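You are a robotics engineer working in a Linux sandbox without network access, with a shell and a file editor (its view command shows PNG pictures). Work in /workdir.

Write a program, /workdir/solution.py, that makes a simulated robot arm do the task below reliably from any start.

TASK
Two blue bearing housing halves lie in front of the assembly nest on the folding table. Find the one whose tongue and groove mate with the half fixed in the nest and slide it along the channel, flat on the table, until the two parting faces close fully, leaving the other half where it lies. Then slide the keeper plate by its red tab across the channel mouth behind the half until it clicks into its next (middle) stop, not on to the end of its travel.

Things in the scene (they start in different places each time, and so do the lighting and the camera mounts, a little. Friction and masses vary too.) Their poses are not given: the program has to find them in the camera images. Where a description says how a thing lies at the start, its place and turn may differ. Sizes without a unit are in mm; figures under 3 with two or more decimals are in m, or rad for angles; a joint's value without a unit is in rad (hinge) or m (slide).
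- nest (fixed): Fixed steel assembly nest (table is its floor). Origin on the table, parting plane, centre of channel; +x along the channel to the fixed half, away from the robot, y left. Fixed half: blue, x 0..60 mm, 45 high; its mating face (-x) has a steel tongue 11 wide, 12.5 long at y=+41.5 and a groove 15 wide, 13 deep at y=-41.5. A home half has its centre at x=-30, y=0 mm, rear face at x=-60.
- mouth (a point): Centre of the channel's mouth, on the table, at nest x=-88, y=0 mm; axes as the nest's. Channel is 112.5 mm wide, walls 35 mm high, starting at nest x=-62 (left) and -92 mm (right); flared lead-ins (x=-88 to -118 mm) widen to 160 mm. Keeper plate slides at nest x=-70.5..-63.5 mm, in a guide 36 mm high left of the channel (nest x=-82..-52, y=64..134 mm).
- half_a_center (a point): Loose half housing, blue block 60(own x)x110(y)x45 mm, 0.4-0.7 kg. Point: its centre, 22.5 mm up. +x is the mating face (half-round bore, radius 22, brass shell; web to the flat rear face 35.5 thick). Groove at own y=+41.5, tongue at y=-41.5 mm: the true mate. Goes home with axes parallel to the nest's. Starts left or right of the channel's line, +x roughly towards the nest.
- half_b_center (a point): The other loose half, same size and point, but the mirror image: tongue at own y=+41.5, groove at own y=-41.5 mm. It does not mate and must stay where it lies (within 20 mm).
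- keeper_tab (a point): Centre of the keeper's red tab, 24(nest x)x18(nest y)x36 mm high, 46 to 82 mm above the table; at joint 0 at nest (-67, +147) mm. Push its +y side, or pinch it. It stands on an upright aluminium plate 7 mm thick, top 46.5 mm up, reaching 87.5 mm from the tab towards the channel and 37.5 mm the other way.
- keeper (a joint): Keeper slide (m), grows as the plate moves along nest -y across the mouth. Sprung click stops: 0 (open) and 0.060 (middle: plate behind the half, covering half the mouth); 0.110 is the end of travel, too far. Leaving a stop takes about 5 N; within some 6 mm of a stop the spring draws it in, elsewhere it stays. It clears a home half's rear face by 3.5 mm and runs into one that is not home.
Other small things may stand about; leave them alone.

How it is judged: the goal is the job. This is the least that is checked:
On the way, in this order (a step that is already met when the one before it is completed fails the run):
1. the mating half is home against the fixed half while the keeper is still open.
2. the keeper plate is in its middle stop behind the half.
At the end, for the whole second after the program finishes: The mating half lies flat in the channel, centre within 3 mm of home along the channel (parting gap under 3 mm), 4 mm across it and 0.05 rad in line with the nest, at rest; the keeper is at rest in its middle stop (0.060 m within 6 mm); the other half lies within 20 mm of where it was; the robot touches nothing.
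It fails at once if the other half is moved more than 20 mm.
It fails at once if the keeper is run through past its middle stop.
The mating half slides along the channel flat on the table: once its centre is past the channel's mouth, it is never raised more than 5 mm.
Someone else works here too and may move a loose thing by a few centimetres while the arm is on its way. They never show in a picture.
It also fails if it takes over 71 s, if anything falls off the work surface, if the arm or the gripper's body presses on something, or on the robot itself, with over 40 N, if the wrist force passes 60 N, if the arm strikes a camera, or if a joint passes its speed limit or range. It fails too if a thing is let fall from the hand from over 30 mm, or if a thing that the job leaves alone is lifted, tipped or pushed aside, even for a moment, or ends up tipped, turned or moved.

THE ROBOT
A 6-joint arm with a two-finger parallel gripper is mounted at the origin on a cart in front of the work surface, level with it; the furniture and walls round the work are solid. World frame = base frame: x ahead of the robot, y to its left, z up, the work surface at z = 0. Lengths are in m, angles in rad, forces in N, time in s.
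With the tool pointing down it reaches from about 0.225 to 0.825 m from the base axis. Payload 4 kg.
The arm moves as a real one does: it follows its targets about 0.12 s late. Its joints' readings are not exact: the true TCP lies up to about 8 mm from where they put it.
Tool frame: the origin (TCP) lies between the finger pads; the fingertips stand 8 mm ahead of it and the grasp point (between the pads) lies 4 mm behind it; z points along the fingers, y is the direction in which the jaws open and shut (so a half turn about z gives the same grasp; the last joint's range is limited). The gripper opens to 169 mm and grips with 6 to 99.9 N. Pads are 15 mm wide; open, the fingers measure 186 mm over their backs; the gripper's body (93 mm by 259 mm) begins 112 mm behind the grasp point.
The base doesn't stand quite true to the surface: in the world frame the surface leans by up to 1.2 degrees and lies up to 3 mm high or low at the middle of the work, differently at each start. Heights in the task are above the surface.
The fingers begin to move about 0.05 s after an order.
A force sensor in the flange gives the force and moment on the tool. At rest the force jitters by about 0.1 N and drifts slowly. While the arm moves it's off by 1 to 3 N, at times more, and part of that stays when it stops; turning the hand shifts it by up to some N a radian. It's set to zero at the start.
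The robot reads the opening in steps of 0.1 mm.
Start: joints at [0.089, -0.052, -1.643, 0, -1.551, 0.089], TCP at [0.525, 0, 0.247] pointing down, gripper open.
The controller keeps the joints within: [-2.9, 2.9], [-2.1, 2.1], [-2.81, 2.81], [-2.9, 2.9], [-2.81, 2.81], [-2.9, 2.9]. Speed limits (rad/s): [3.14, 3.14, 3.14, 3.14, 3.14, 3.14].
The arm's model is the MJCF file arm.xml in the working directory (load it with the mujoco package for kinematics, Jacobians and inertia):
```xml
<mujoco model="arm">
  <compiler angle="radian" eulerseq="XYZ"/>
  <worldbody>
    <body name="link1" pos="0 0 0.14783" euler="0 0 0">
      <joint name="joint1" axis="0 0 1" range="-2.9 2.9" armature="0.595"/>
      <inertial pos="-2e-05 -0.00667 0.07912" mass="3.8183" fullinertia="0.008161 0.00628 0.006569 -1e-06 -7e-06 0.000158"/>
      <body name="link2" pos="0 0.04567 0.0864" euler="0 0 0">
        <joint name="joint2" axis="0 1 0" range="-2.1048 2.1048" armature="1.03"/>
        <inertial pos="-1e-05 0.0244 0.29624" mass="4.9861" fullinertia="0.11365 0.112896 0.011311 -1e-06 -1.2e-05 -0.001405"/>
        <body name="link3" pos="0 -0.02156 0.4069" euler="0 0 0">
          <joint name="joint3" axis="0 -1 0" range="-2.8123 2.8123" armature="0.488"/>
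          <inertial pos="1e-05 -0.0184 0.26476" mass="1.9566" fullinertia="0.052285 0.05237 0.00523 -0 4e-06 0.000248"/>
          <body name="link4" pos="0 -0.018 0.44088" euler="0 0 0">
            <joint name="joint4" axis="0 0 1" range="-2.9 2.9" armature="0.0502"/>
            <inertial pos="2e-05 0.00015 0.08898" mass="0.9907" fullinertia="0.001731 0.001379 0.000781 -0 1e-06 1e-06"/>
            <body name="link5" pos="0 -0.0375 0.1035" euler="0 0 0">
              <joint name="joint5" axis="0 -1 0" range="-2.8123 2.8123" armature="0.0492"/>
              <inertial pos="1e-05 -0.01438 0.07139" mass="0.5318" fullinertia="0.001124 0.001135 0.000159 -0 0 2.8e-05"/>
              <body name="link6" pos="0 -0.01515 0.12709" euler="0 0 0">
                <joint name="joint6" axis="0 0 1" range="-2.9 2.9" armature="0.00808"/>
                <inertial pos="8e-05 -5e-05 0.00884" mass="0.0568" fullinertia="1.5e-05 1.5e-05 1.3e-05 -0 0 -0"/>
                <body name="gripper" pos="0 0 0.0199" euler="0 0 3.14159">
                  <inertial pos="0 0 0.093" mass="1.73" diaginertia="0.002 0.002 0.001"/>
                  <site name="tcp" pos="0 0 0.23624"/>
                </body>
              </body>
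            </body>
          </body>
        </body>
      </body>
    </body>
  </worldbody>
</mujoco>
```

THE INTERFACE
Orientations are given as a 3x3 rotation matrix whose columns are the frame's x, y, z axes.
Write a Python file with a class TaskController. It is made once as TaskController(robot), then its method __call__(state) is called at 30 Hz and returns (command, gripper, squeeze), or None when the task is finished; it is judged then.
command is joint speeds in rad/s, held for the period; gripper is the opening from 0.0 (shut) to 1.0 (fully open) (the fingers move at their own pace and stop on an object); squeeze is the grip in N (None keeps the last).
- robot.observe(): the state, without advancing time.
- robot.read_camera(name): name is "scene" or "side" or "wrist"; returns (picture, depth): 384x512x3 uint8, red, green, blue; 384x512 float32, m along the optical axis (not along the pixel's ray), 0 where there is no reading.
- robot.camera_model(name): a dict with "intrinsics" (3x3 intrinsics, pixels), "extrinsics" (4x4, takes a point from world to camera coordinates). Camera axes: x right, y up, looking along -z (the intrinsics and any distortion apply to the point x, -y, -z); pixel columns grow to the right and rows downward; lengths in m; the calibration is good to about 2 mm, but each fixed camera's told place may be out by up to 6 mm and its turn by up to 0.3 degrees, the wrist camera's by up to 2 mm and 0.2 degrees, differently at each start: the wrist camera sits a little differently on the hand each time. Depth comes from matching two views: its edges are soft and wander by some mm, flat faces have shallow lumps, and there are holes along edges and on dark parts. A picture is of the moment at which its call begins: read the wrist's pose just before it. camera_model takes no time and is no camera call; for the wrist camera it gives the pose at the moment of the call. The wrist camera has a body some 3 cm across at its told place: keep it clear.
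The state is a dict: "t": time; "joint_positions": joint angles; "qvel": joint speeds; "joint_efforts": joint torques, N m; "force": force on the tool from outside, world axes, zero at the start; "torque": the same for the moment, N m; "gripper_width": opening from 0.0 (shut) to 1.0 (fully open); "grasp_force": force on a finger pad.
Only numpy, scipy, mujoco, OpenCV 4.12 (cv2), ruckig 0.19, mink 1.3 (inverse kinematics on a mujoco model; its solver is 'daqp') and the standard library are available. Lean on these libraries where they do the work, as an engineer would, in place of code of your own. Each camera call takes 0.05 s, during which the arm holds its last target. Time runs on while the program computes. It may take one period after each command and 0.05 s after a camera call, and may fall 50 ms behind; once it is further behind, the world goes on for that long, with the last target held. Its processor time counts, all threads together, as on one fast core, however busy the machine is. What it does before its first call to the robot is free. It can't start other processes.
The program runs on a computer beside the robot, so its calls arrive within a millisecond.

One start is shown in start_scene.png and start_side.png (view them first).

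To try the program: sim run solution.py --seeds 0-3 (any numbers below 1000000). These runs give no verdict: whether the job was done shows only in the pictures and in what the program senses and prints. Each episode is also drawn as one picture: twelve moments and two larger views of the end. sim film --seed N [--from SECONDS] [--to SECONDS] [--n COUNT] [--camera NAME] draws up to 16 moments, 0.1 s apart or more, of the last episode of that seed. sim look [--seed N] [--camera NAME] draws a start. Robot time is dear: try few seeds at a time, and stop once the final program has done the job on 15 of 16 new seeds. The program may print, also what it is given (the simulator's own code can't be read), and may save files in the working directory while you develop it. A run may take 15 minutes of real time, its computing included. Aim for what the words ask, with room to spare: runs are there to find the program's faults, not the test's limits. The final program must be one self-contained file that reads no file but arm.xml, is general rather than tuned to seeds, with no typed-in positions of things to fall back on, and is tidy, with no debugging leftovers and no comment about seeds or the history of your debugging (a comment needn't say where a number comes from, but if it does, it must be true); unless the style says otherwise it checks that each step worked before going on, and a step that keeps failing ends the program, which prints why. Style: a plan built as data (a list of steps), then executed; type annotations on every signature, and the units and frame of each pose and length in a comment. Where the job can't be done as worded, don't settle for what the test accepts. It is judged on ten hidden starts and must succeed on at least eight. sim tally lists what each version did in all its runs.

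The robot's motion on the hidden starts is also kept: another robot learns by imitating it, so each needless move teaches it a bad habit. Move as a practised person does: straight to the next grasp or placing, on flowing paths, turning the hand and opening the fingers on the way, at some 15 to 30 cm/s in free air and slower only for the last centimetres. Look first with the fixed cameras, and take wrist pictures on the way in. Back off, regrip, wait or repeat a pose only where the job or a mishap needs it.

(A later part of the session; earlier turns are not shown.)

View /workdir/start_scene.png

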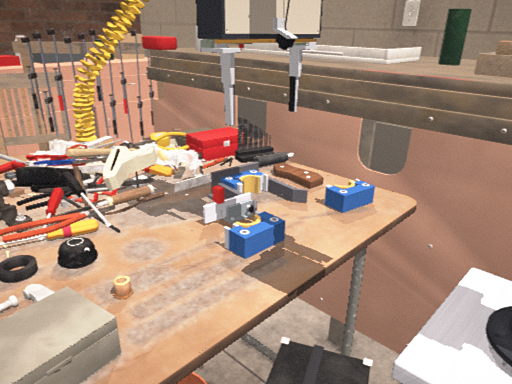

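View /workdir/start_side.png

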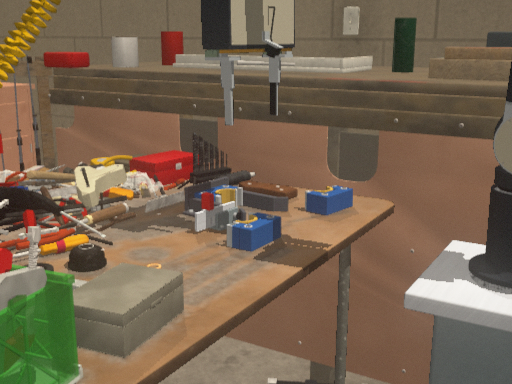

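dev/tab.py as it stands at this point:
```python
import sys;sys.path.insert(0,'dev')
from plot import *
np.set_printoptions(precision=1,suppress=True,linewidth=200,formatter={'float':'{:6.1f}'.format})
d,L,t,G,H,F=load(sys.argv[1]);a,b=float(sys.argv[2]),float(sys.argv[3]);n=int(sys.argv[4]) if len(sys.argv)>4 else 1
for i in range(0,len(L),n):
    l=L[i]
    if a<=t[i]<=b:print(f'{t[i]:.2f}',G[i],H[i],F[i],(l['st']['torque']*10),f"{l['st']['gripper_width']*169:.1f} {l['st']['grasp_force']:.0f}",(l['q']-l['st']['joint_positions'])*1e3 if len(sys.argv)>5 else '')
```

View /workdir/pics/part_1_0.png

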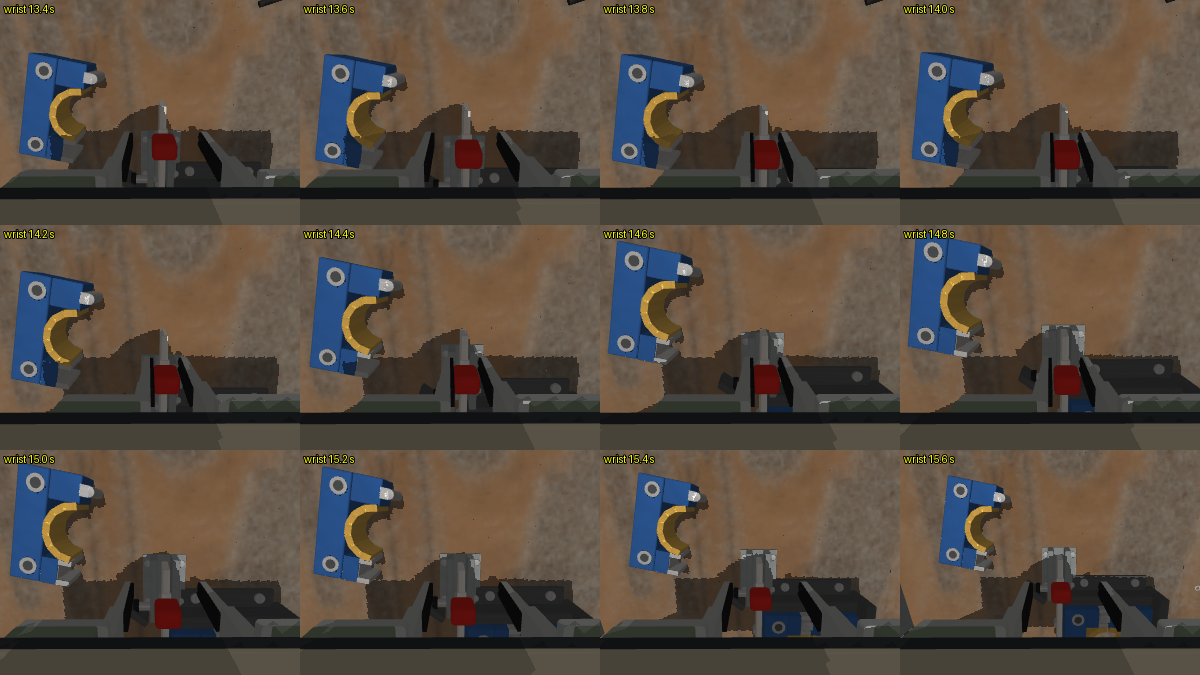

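```bash
cd /workdir; cat > dev/kt.py <<'E'
exec(open('/workdir/dev/wrap.py').read())
Base=TaskController
class TaskController(Base):
    def __init__(s,r):
        super().__init__(r);c=s.c;arm=c.arm
        def go(y,v,z=None):
            st=arm.goal;p=S.to_frame(c.nest,st[:2]);yield from c.travel(S.Move(S.spline([st,S.hand_at(c.nest,(p[0],y),z or st[2])]),v))
            for _ in range(8):yield arm.go(arm.goal)
        def test():
            yield from c.pinch_tab()
            arm.press,arm.modes=0,("force","hold","force")
            yield from go(125,0) if False else go(.128,.012)
            yield from go(.112,.05)
            yield from go(.084,.012)
            yield from go(.149,.03)
            yield from c.rise()
            arm.opening=0
            yield from c.travel(S.Move(S.spline([arm.goal,S.hand_at(c.nest,(-.067,.172),.14),S.hand_at(c.nest,(-.067,.172),.066)]),.15))
            arm.modes=("hold","hold","hold")
            yield from go(.103,.03)
            yield from c.rise()
        def main():
            for f in (c.survey,c.reach_half,c.grip_half,c.slide_half,c.reach_tab,test): yield from f()
        c.routine=main()
E
sim run dev/kt.py --seeds 0; python dev/tab.py 2 8.2 30 3 | cut -c1-130
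```

```text
seed 0: ran (23.02 s, 0.06 s of it while the program computed)
  peaks (forces smoothed over 0.04 s; joint_speed as a share of its limit): {'wrist_N': 19.95, 'joint_speed': 0.55}
  printed:
    track [-1.4358  0.0048 -1.1741] 144
    track [-0.0913  0.052  -8.8338] 105
    mouth [-1.3689  1.2448] 681 681 [0.0091 0.1199] 685 685
    seat [-29.2267  -0.5803] [-13.298    1.6728   7.0102]
    log 2
seed 0 drawn, picture: /workdir/pics/film_9_0.png
1 run
8.26 [ -67.0  147.0   66.0    0.0] [ -68.4  147.5   64.5   -0.0] [  -6.5   -5.6    0.4] [  -1.8    2.7    0.7] 42.5 0 
8.36 [ -67.0  147.0   66.0    0.0] [ -66.1  147.5   64.5   -0.1] [  -2.1   -6.6   -0.9] [  -5.5  -15.5    0.5] 23.9 22 
8.46 [ -66.0  146.5   64.6   -0.1] [ -66.0  147.3   64.5   -0.1] [  -3.6   -4.6    3.0] [  -2.4   -7.3    0.6] 23.9 22 
8.56 [ -66.0  145.3   64.6   -0.1] [ -66.1  147.3   64.5   -0.1] [  -1.2   -3.5    1.6] [  -0.9  -13.8    0.6] 23.9 22 
8.66 [ -66.0  144.1   64.6   -0.1] [ -66.1  147.3   64.6   -0.1] [  -0.8   -3.4    0.6] [  -0.3  -16.1    0.5] 23.9 22 
8.76 [ -66.0  142.9   64.6   -0.1] [ -66.1  147.2   64.6   -0.1] [   0.1   -2.9    0.3] [   0.1  -18.0    0.4] 23.9 22 
8.86 [ -66.0  141.7   64.6   -0.1] [ -66.1  147.1   64.6   -0.0] [  -0.7   -0.1   -0.2] [   8.5  -17.5   -0.2] 23.9 22 
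8.96 [ -66.0  140.5   64.6   -0.1] [ -66.1  146.9   64.6   -0.0] [  -0.9    2.0   -1.3] [  13.1  -17.5   -0.5] 23.9 22 
9.06 [ -66.0  139.3   64.6   -0.0] [ -66.1  146.8   64.6    0.0] [  -1.9    3.7   -1.5] [  17.5  -17.2   -0.2] 23.9 22 
9.16 [ -66.0  138.1   64.6   -0.0] [ -66.1  146.6   64.6    0.0] [  -2.2    5.2   -1.0] [  21.2  -16.2    0.1] 23.9 22 
9.26 [ -66.0  136.9   64.6   -0.0] [ -66.0  146.4   64.6    0.0] [  -3.1    6.7   -0.6] [  25.5  -16.0    0.1] 23.9 22 
9.36 [ -66.0  135.7   64.6   -0.0] [ -66.0  146.3   64.6    0.0] [  -3.5    8.8   -0.5] [  30.1  -15.3   -0.0] 23.9 22 
9.46 [ -66.0  134.5   64.6   -0.0] [ -66.0  146.2   64.6    0.0] [  -4.0   10.3   -0.3] [  34.6  -14.7    0.1] 23.9 22 
9.56 [ -66.0  133.3   64.6   -0.0] [ -66.0  146.1   64.6    0.0] [  -4.4   12.1   -0.1] [  38.5  -14.0    0.2] 23.9 22 
9.66 [ -66.0  132.1   64.6   -0.0] [ -66.0  146.0   64.6    0.0] [  -5.0   12.8   -0.2] [  42.1  -13.2    0.2] 23.9 22 
9.76 [ -66.0  130.9   64.6   -0.0] [ -66.0  145.0   64.6    0.0] [  -4.1    7.8   -1.1] [  25.8  -12.9    0.4] 23.9 22 
9.86 [ -66.0  129.7   64.6   -0.0] [ -66.0  137.9   64.6    0.0] [  -6.2   -4.3    1.9] [   2.7   -4.5    0.6] 23.9 22 
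9.96 [ -66.0  128.5   64.6   -0.0] [ -66.1  133.4   64.6    0.0] [  -7.0   -6.2    4.7] [  -1.5   -0.4    0.7] 23.9 22 
10.06 [ -66.0  128.0   64.6    0.0] [ -66.1  130.4   64.6    0.0] [  -5.6   -2.4    2.9] [   4.3   -3.5    0.7] 23.9 22 
10.16 [ -66.0  128.0   64.6    0.0] [ -66.1  128.7   64.6    0.0] [  -6.0   -2.9    2.5] [   3.2   -1.7    0.6] 23.9 22 
10.26 [ -66.0  128.0   64.6    0.0] [ -66.1  128.0   64.6   -0.1] [  -6.5   -3.4    1.8] [   2.1    0.0    1.5] 23.9 22 
10.36 [ -66.0  128.0   64.6    0.0] [ -66.1  127.8   64.6   -0.1] [  -6.0   -3.6    1.4] [   1.7    0.8    2.0] 23.9 22 
10.46 [ -66.0  125.5   64.6    0.0] [ -66.1  127.8   64.6   -0.1] [  -6.2   -3.1    0.8] [   1.6    1.4    1.4] 23.9 22 
10.56 [ -66.0  120.6   64.6   -0.0] [ -66.1  126.7   64.7   -0.1] [  -6.6   -2.2    0.3] [   2.9    1.8    1.0] 23.9 22 
10.66 [ -66.0  115.6   64.6    0.0] [ -66.1  122.9   64.7   -0.1] [  -5.8   -3.0   -0.3] [   3.0    2.2    0.7] 23.9 22 
10.76 [ -66.0  112.2   64.6    0.0] [ -66.2  118.2   64.7   -0.1] [  -7.2   -3.2   -0.6] [   2.8    2.7    0.8] 23.9 22 
10.86 [ -66.0  112.0   64.6    0.0] [ -66.2  114.2   64.7   -0.1] [  -6.9   -3.5   -1.2] [   1.7    2.7    0.7] 23.9 22 
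10.96 [ -66.0  112.0   64.6    0.0] [ -66.2  112.8   64.7   -0.1] [  -6.9   -3.4   -1.9] [   1.3    3.3    0.4] 23.9 22 
11.06 [ -66.0  112.0   64.6    0.0] [ -66.2  112.6   64.7   -0.1] [  -7.0   -3.4   -1.7] [   2.1    3.9    0.5] 23.9 22 
11.16 [ -66.0  111.7   64.6    0.0] [ -66.2  112.3   64.7   -0.1] [  -7.8   -3.2   -2.2] [   2.3    4.0    0.7] 23.9 22 
11.26 [ -66.0  110.5   64.6    0.0] [ -66.2  112.1   64.7   -0.1] [  -7.6   -3.5   -1.5] [   2.5    4.1    0.6] 23.9 22 
11.36 [ -66.0  109.3   64.6    0.0] [ -66.2  111.4   64.7   -0.0] [  -7.9   -3.0   -1.4] [   2.8    4.4   -0.1] 23.9 22 
11.46 [ -66.0  108.1   64.6    0.0] [ -66.2  110.3   64.7    0.0] [  -6.9   -3.2   -1.0] [   3.0    4.2   -1.0] 23.9 22 
11.56 [ -66.0  106.9   64.6    0.0] [ -66.2  108.9   64.7    0.1] [  -8.0   -3.2   -0.0] [   2.7    5.3   -1.4] 23.9 22 
11.66 [ -66.0  105.7   64.6   -0.0] [ -66.2  107.6   64.7    0.1] [  -8.6   -3.3    0.8] [   3.3    7.5   -1.6] 23.9 22 
11.76 [ -66.0  104.5   64.6   -0.0] [ -66.2  106.3   64.7    0.1] [  -9.3   -3.2    1.2] [   3.4    9.5   -1.6] 23.9 22 
11.86 [ -66.0  103.3   64.6    0.0] [ -66.2  105.0   64.7    0.1] [ -10.0   -2.9    1.8] [   3.7   11.1   -1.6] 23.9 22 
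11.96 [ -66.0  102.1   64.6    0.0] [ -66.2  103.7   64.7    0.1] [ -10.1   -3.0    1.8] [   4.2   12.8   -1.5] 23.9 22 
12.06 [ -66.0  100.9   64.6    0.0] [ -66.2  102.5   64.7    0.1] [ -10.9   -2.9    1.9] [   4.2   14.1   -1.2] 23.9 22 
12.16 [ -66.0   99.7   64.6    0.0] [ -66.2  102.0   64.7    0.0] [ -11.2   -0.8    1.7] [   9.1   13.6   -0.6] 23.9 22 
12.26 [ -66.0   98.5   64.6    0.0] [ -66.2  101.8   64.7    0.1] [ -10.7    1.1    1.2] [  13.6   12.0   -0.2] 23.9 22 
12.36 [ -66.0   97.3   64.6    0.0] [ -66.2  101.6   64.7    0.1] [ -10.5    2.6    0.5] [  17.7   10.2    0.1] 23.9 22 
12.46 [ -66.0   96.1   64.6    0.0] [ -66.2  101.5   64.7    0.1] [ -10.7    4.6    0.2] [  22.2    8.8    0.5] 23.9 22 
12.56 [ -66.0   94.9   64.6    0.0] [ -66.2  101.4   64.7    0.1] [ -10.7    6.3    0.4] [  26.7    8.6    0.2] 23.9 22 
12.66 [ -66.0   93.7   64.6    0.0] [ -66.2  101.1   64.7    0.1] [ -10.5    7.6    1.1] [  29.2    9.2    0.3] 23.9 22 
12.76 [ -66.0   92.5   64.6    0.0] [ -66.1  101.0   64.7    0.0] [ -11.4    8.8    1.2] [  33.2    9.8    0.3] 23.9 22 
12.86 [ -66.0   91.3   64.6   -0.0] [ -66.1  100.9   64.7    0.0] [ -12.0   10.2    1.0] [  37.2   10.5    0.8] 23.9 22 
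12.96 [ -66.0   90.1   64.6    0.0] [ -66.1  100.8   64.7    0.0] [ -12.2   11.6    1.6] [  40.7   11.3    0.8] 23.9 22 
13.06 [ -66.0   88.9   64.6    0.0] [ -66.1  100.7   64.7    0.0] [ -12.7   12.6    1.5] [  44.0   11.9    0.9] 23.9 22 
13.16 [ -66.0   87.7   64.6    0.0] [ -66.1  100.6   64.7    0.0] [ -12.1   14.2    1.0] [  47.7    9.3    1.1] 23.9 22 
13.26 [ -66.0   86.5   64.6    0.0] [ -66.2   97.3   64.8    0.0] [  -9.4    2.0   -1.1] [  15.6    6.3    0.2] 23.9 22 
13.36 [ -66.0   85.3   64.6    0.0] [ -66.2   89.5   64.8   -0.0] [  -8.5   -5.2   -0.2] [   1.3    5.3    0.7] 23.9 22 
13.46 [ -66.0   84.1   64.6    0.0] [ -66.2   86.7   64.8   -0.0] [  -9.5   -0.7   -0.3] [  11.6    4.5    0.7] 23.9 22 
13.56 [ -66.0   84.0   64.6    0.0] [ -66.2   86.5   64.8   -0.0] [ -10.0    1.5    0.1] [  16.3    5.4    0.7] 23.9 22 
13.66 [ -66.0   84.0   64.6    0.0] [ -66.3   86.4   64.8   -0.0] [  -8.6    2.3   -0.8] [  16.9    3.5    0.6] 23.9 22 
13.76 [ -66.0   84.0   64.6    0.0] [ -66.3   86.4   64.8   -0.0] [  -8.7    2.4   -0.8] [  16.3    3.7    0.7] 23.9 22 
13.86 [ -66.0   84.3   64.6   -0.0] [ -66.3   86.3   64.8   -0.1] [  -8.9    2.0   -0.6] [  15.9    3.9    0.5] 23.9 22 
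13.96 [ -66.0   87.0   64.6    0.0] [ -66.3   86.3   64.8   -0.1] [  -9.1    2.1    0.0] [  15.5    4.1    0.6] 23.9 22 
14.06 [ -66.0   90.0   64.6    0.0] [ -66.3   86.5   64.8   -0.1] [  -7.0   -2.4   -1.1] [   3.1    1.9    0.7] 23.9 22 
14.16 [ -66.0   93.0   64.6    0.0] [ -66.3   87.0   64.8   -0.0] [  -6.3   -6.2    0.7] [  -5.2    2.2    0.7] 23.9 22 
14.26 [ -66.0   96.0   64.6    0.0] [ -66.3   87.2   64.8   -0.1] [  -6.4   -8.5   -0.4] [  -8.9    1.0    1.9] 23.9 22 
14.36 [ -66.0   99.0   64.6    0.0] [ -66.3   87.8   64.8   -0.1] [  -4.6  -14.4   -1.7] [ -23.4   -1.3    1.1] 23.9 22 
14.46 [ -66.0  102.0   64.6    0.0] [ -66.3   88.3   64.7   -0.0] [  -5.2  -20.6    0.4] [ -37.9    3.1    0.9] 23.9 22 
14.56 [ -66.0  105.0   64.6   -0.0] [ -66.3   88.8   64.7   -0.0] [  -5.9  -24.3    1.4] [ -46.2    5.9    1.6] 23.9 22 
14.66 [ -66.0  108.0   64.6    0.0] [ -66.3   93.7   64.7   -0.0] [  -6.0  -10.1   -0.2] [ -13.8   -0.1    1.3] 23.9 22 
14.76 [ -66.0  111.0   64.6    0.0] [ -66.3  103.9   64.7   -0.1] [  -4.1   -7.2   -1.0] [ -10.3   -2.9    0.6] 23.9 22 
14.86 [ -66.0  114.0   64.6   -0.0] [ -66.3  106.9   64.7   -0.1] [  -5.9   -8.9   -0.4] [  -9.7    1.6    0.6] 23.9 22 
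14.96 [ -66.0  117.0   64.6    0.0] [ -66.2  110.9   64.7   -0.1] [  -5.9   -8.2    0.5] [  -9.1    1.2    0.7] 23.9 22 
15.06 [ -66.0  120.0   64.6    0.0] [ -66.2  115.8   64.7   -0.1] [  -5.0   -7.7    0.2] [  -9.1   -1.0   -0.1] 23.9 22 
15.16 [ -66.0  123.0   64.6    0.0] [ -66.2  119.4   64.7    0.0] [  -4.4   -8.2   -0.7] [  -8.8   -3.2   -1.0] 23.9 22 
15.26 [ -66.0  126.0   64.6    0.0] [ -66.2  122.5   64.7    0.1] [  -3.7   -8.3   -0.7] [  -8.3   -5.3   -1.8] 23.9 22 
15.36 [ -66.0  129.0   64.6    0.0] [ -66.2  125.4   64.7    0.1] [  -3.0   -8.4   -1.1] [  -7.8   -6.7   -1.5] 23.9 22 
15.46 [ -66.0  132.0   64.6   -0.0] [ -66.2  128.2   64.6    0.1] [  -3.0   -7.7   -0.1] [  -7.5   -6.9   -1.3] 23.9 22 
15.56 [ -66.0  135.0   64.6    0.0] [ -66.2  131.0   64.6    0.1] [  -3.2   -8.8   -0.2] [  -7.3   -7.0   -0.8] 23.9 22 
15.66 [ -66.0  138.0   64.6    0.0] [ -66.2  133.0   64.6    0.1] [  -2.4  -11.7   -0.4] [ -16.5   -5.8    0.2] 23.9 22 
15.76 [ -66.0  141.0   64.6    0.0] [ -66.2  133.4   64.6    0.1] [  -2.1  -16.1    0.8] [ -28.1   -4.7    0.8] 23.9 22 
15.86 [ -66.0  144.0   64.6    0.0] [ -66.2  133.8   64.6    0.1] [  -1.4  -19.8   -0.0] [ -37.9   -7.1    0.9] 23.9 22 
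15.96 [ -66.0  147.0   64.6    0.0] [ -66.2  134.1   64.6    0.2] [  -2.7  -24.4    1.8] [ -49.1   -2.0    1.1] 23.9 22 
16.06 [ -66.0  149.0   64.6    0.0] [ -66.1  138.1   64.6    0.1] [  -3.7  -12.5    1.5] [ -17.1   -2.1    0.9] 23.9 22 
16.16 [ -66.0  149.0   64.6    0.0] [ -66.1  147.9   64.6   -0.1] [  -3.1   -3.2   -1.7] [ -13.1   -5.7    0.6] 23.9 22 
16.26 [ -66.0  149.0   64.6    0.0] [ -66.1  147.8   64.6   -0.1] [  -5.2   -8.3    1.1] [  -8.9    1.2    0.6] 23.9 22 
16.36 [ -66.0  149.0   64.6    0.0] [ -66.1  147.9   64.6   -0.1] [  -4.1  -11.1    1.4] [ -15.5   -0.8    0.8] 23.9 22 
16.46 [ -66.0  149.0   64.6    0.0] [ -66.2  148.4   64.5   -0.1] [  -4.9  -10.2    0.9] [  -6.3    1.4    0.8] 24.8 0 
16.56 [ -66.0  149.0   64.9   -0.0] [ -68.6  153.8   63.7    0.1] [  -7.7   -3.9   -0.2] [   0.0    2.9    0.9] 43.3 0 
16.66 [ -66.0  149.0   69.8    0.0] [ -67.6  152.4   64.2    0.1] [  -7.0   -5.7   -0.4] [  -1.9    2.5    0.7] 59.4 0 
16.76 [ -66.0  149.0   82.5    0.0] [ -66.7  150.7   66.6    0.1] [  -7.2   -4.9   -1.7] [  -1.6    2.7    0.8] 61.7 0 
16.86 [ -66.0  149.0  101.7    0.0] [ -66.0  148.6   75.4    0.0] [  -6.5   -5.7   -1.8] [  -1.7    2.6    0.8] 62.0 0 
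16.96 [ -66.0  149.0  121.0    0.0] [ -64.9  147.5   92.5   -0.1] [  -7.1   -6.2   -0.8] [  -1.9    2.7    0.7] 62.0 0 
17.06 [ -66.0  149.0  134.3    0.0] [ -64.1  147.5  112.2   -0.1] [  -6.4   -5.9    0.6] [  -1.7    2.6    0.7] 62.0 0 
17.16 [ -66.0  149.0  139.6    0.0] [ -64.0  147.7  128.2   -0.1] [  -7.2   -5.2    1.3] [  -1.6    2.5    0.7] 62.0 0 
17.26 [ -66.0  149.0  140.0    0.0] [ -64.5  147.6  137.1   -0.1] [  -6.8   -5.6    0.8] [  -1.5    2.6    0.8] 62.0 0 
17.36 [ -66.1  150.2  140.0    0.0] [ -65.3  147.5  139.5   -0.1] [  -7.0   -5.9   -0.2] [  -1.7    2.6    0.8] 61.0 0 
17.46 [ -66.4  157.0  137.3    0.0] [ -66.2  147.9  140.1   -0.1] [  -6.9   -6.0   -0.8] [  -2.0    2.7    0.9] 42.5 0 
17.56 [ -66.7  164.6  126.0    0.0] [ -66.1  150.7  140.0   -0.3] [  -7.6   -7.2    0.4] [  -3.0    3.5    0.7] 18.1 0 
17.66 [ -66.9  168.7  111.6    0.0] [ -65.1  160.5  133.5   -0.2] [  -7.4   -5.2    2.0] [  -1.9    2.8    0.7] 2.5 0 
17.76 [ -66.9  170.7   96.8   -0.0] [ -64.9  169.8  120.4    0.2] [  -7.4   -4.6    0.6] [  -0.8    2.6    0.6] 0.5 0 
17.86 [ -67.0  171.7   81.9    0.0] [ -66.7  172.2  104.0    0.2] [  -6.7   -4.6   -0.3] [  -1.2    2.9    0.8] 0.5 0 
17.96 [ -67.0  172.0   70.4    0.0] [ -67.9  172.6   87.9    0.2] [  -7.5   -4.8    0.4] [  -1.6    2.8    0.7] 0.5 0 
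18.06 [ -67.0  172.0   66.2    0.0] [ -68.5  172.2   74.6    0.1] [  -7.1   -5.6   -1.1] [  -1.6    2.8    0.6] 0.5 0 
18.16 [ -67.0  172.0   66.0    0.0] [ -68.5  171.7   67.7    0.0] [  -7.1   -5.6   -1.0] [  -1.5    2.9    0.7] 0.5 0 
18.26 [ -67.0  170.0   66.0    0.0] [ -67.7  171.7   66.2    0.0] [  -7.1   -5.8    0.6] [  -1.5    2.7    0.8] 0.5 0 
18.36 [ -67.0  167.0   66.0   -0.0] [ -67.6  170.6   65.1    0.0] [  -6.9   -5.2    0.4] [  -1.3    2.6    0.7] 0.5 0 
18.46 [ -67.0  164.0   66.0    0.0] [ -67.8  167.7   64.5   -0.0] [  -6.9   -5.3    0.1] [  -1.3    2.6    0.7] 0.5 0 
18.56 [ -67.0  161.0   66.0    0.0] [ -67.6  164.5   64.8   -0.0] [  -7.6   -5.3    0.3] [  -1.5    2.6    0.7] 0.5 0 
18.66 [ -67.0  158.0   66.0   -0.0] [ -67.4  162.2   65.2   -0.1] [  -7.5    0.8   -2.5] [  12.7    2.0    0.7] 0.5 3 
18.76 [ -67.0  155.0   66.0    0.0] [ -67.4  161.8   65.2   -0.0] [  -7.4    6.0   -3.6] [  25.1   -1.6    0.6] 0.5 5 
18.86 [ -67.0  152.0   66.0    0.0] [ -67.4  161.5   65.3   -0.0] [  -6.6   11.0   -4.5] [  36.5   -5.0    0.7] 0.5 8 
18.96 [ -67.0  149.0   66.0    0.0] [ -67.4  160.8   65.3    0.1] [  -5.7   12.7   -5.5] [  38.4   -7.0    0.5] 0.5 8 
19.06 [ -67.0  146.0   66.0    0.0] [ -67.5  153.4   65.2    0.0] [  -7.7   -4.0   -1.3] [   3.0    3.0    0.5] 0.5 1 
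19.16 [ -67.0  143.0   66.0    0.0] [ -67.0  147.2   65.6   -0.0] [  -8.2   -3.3   -0.8] [   4.8    4.2    0.4] 0.5 1 
19.26 [ -67.0  140.0   66.0   -0.0] [ -67.0  143.4   65.6   -0.0] [  -8.3   -2.7   -1.5] [   5.2    4.0    0.5] 0.5 1 
19.36 [ -67.0  137.0   66.0    0.0] [ -67.1  139.7   65.8   -0.0] [  -7.0   -3.5   -2.6] [   4.4    0.4    0.7] 0.5 1 
19.46 [ -67.0  134.0   66.0    0.0] [ -67.2  136.6   66.0   -0.0] [  -6.5   -2.7   -1.3] [   4.2    0.3    0.5] 0.5 1 
19.56 [ -67.0  131.0   66.0    0.0] [ -67.2  133.7   66.1   -0.0] [  -5.9   -2.8   -1.0] [   4.0    0.3    0.7] 0.5 1 
19.66 [ -67.0  128.0   66.0    0.0] [ -67.2  130.8   66.1   -0.0] [  -6.9   -2.3   -0.9] [   3.7    0.4    0.6] 0.5 1 
19.76 [ -67.0  125.0   66.0    0.0] [ -67.2  128.0   66.1    0.0] [  -6.4   -2.9   -1.2] [   3.7    0.6    0.6] 0.5 1 
19.86 [ -67.0  122.0   66.0    0.0] [ -67.2  125.1   66.1    0.0] [  -6.4   -3.0   -0.6] [   4.1    0.5    0.6] 0.5 1 
19.96 [ -67.0  119.0   66.0    0.0] [ -67.3  122.2   66.1    0.0] [  -6.4   -2.8    0.0] [   3.6    0.4    0.7] 0.5 1 
20.06 [ -67.0  116.0   66.0    0.0] [ -67.3  119.3   66.1    0.0] [  -5.9   -2.8   -0.3] [   3.8    0.2    0.6] 0.5 1 
20.16 [ -67.0  113.0   66.0    0.0] [ -67.3  117.0   66.1    0.0] [  -6.3    0.8   -0.0] [  12.6   -0.8    0.5] 0.5 3 
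20.26 [ -67.0  110.0   66.0    0.0] [ -67.3  116.7   66.2    0.0] [  -6.2    6.4   -0.6] [  25.7   -3.3    0.6] 0.5 6 
20.36 [ -67.0  107.0   66.0    0.0] [ -67.3  116.2   66.2    0.0] [  -6.3   10.8   -1.3] [  36.5   -5.9    0.3] 0.5 8 
20.46 [ -67.0  104.0   66.0    0.0] [ -67.3  115.9   66.2    0.1] [  -5.7   14.9   -2.0] [  46.2   -8.5    0.6] 0.5 10 
20.56 [ -67.0  103.0   66.0    0.0] [ -67.3  108.7   66.1    0.1] [  -6.9   -3.5    0.6] [   3.2    2.2    0.5] 0.5 1 
20.66 [ -67.0  103.0   66.0    0.0] [ -67.3  102.9   65.9   -0.0] [  -6.7   -5.6   -0.5] [  -1.8    2.6    0.5] 0.5 0 
20.76 [ -67.0  103.0   66.0    0.0] [ -67.3  102.2   65.8   -0.1] [  -6.9   -1.6   -0.2] [   8.1    1.7    0.6] 0.5 2 
20.86 [ -67.0  103.0   66.0    0.0] [ -67.4  102.1   65.9    0.0] [  -5.7   -1.2   -0.9] [   8.9   -2.0    0.7] 0.5 2 
20.96 [ -67.0  103.0   66.0    0.0] [ -67.3  102.1   66.0   -0.1] [  -6.0   -0.8   -0.1] [   9.1   -0.9    0.6] 5.9 2 
21.06 [ -67.0  103.0   67.2    0.0] [ -69.8  101.7   65.6    0.3] [  -9.8   -4.1   -0.9] [   1.1    5.1    0.8] 27.8 0 
21.16 [ -67.0  103.0   74.6    0.0] [ -68.6  100.5   66.0    0.1] [  -6.7   -5.7   -0.3] [  -1.6    2.5    0.7] 52.5 0 
21.26 [ -67.0  103.0   89.9    0.0] [ -68.0  100.7   69.4   -0.1] [  -6.4   -5.6   -2.1] [  -1.6    2.6    0.8] 60.9 0 
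21.36 [ -67.0  103.0  109.7    0.0] [ -67.6  101.4   81.9   -0.1] [  -6.9   -5.7   -0.9] [  -2.0    2.7    0.9] 61.8 0 
21.46 [ -67.0  103.0  127.2    0.0] [ -66.3  102.2  100.7   -0.1] [  -7.3   -4.9   -0.7] [  -1.3    2.8    0.8] 62.0 0 
21.56 [ -67.0  103.0  137.3    0.0] [ -65.3  102.9  119.4   -0.1] [  -7.2   -5.5    0.0] [  -1.9    2.5    0.7] 62.0 0 
21.66 [ -67.0  103.0  140.0    0.0] [ -65.3  103.3  132.6   -0.1] [  -7.1   -4.9    0.6] [  -1.7    2.7    0.6] 62.0 0
```

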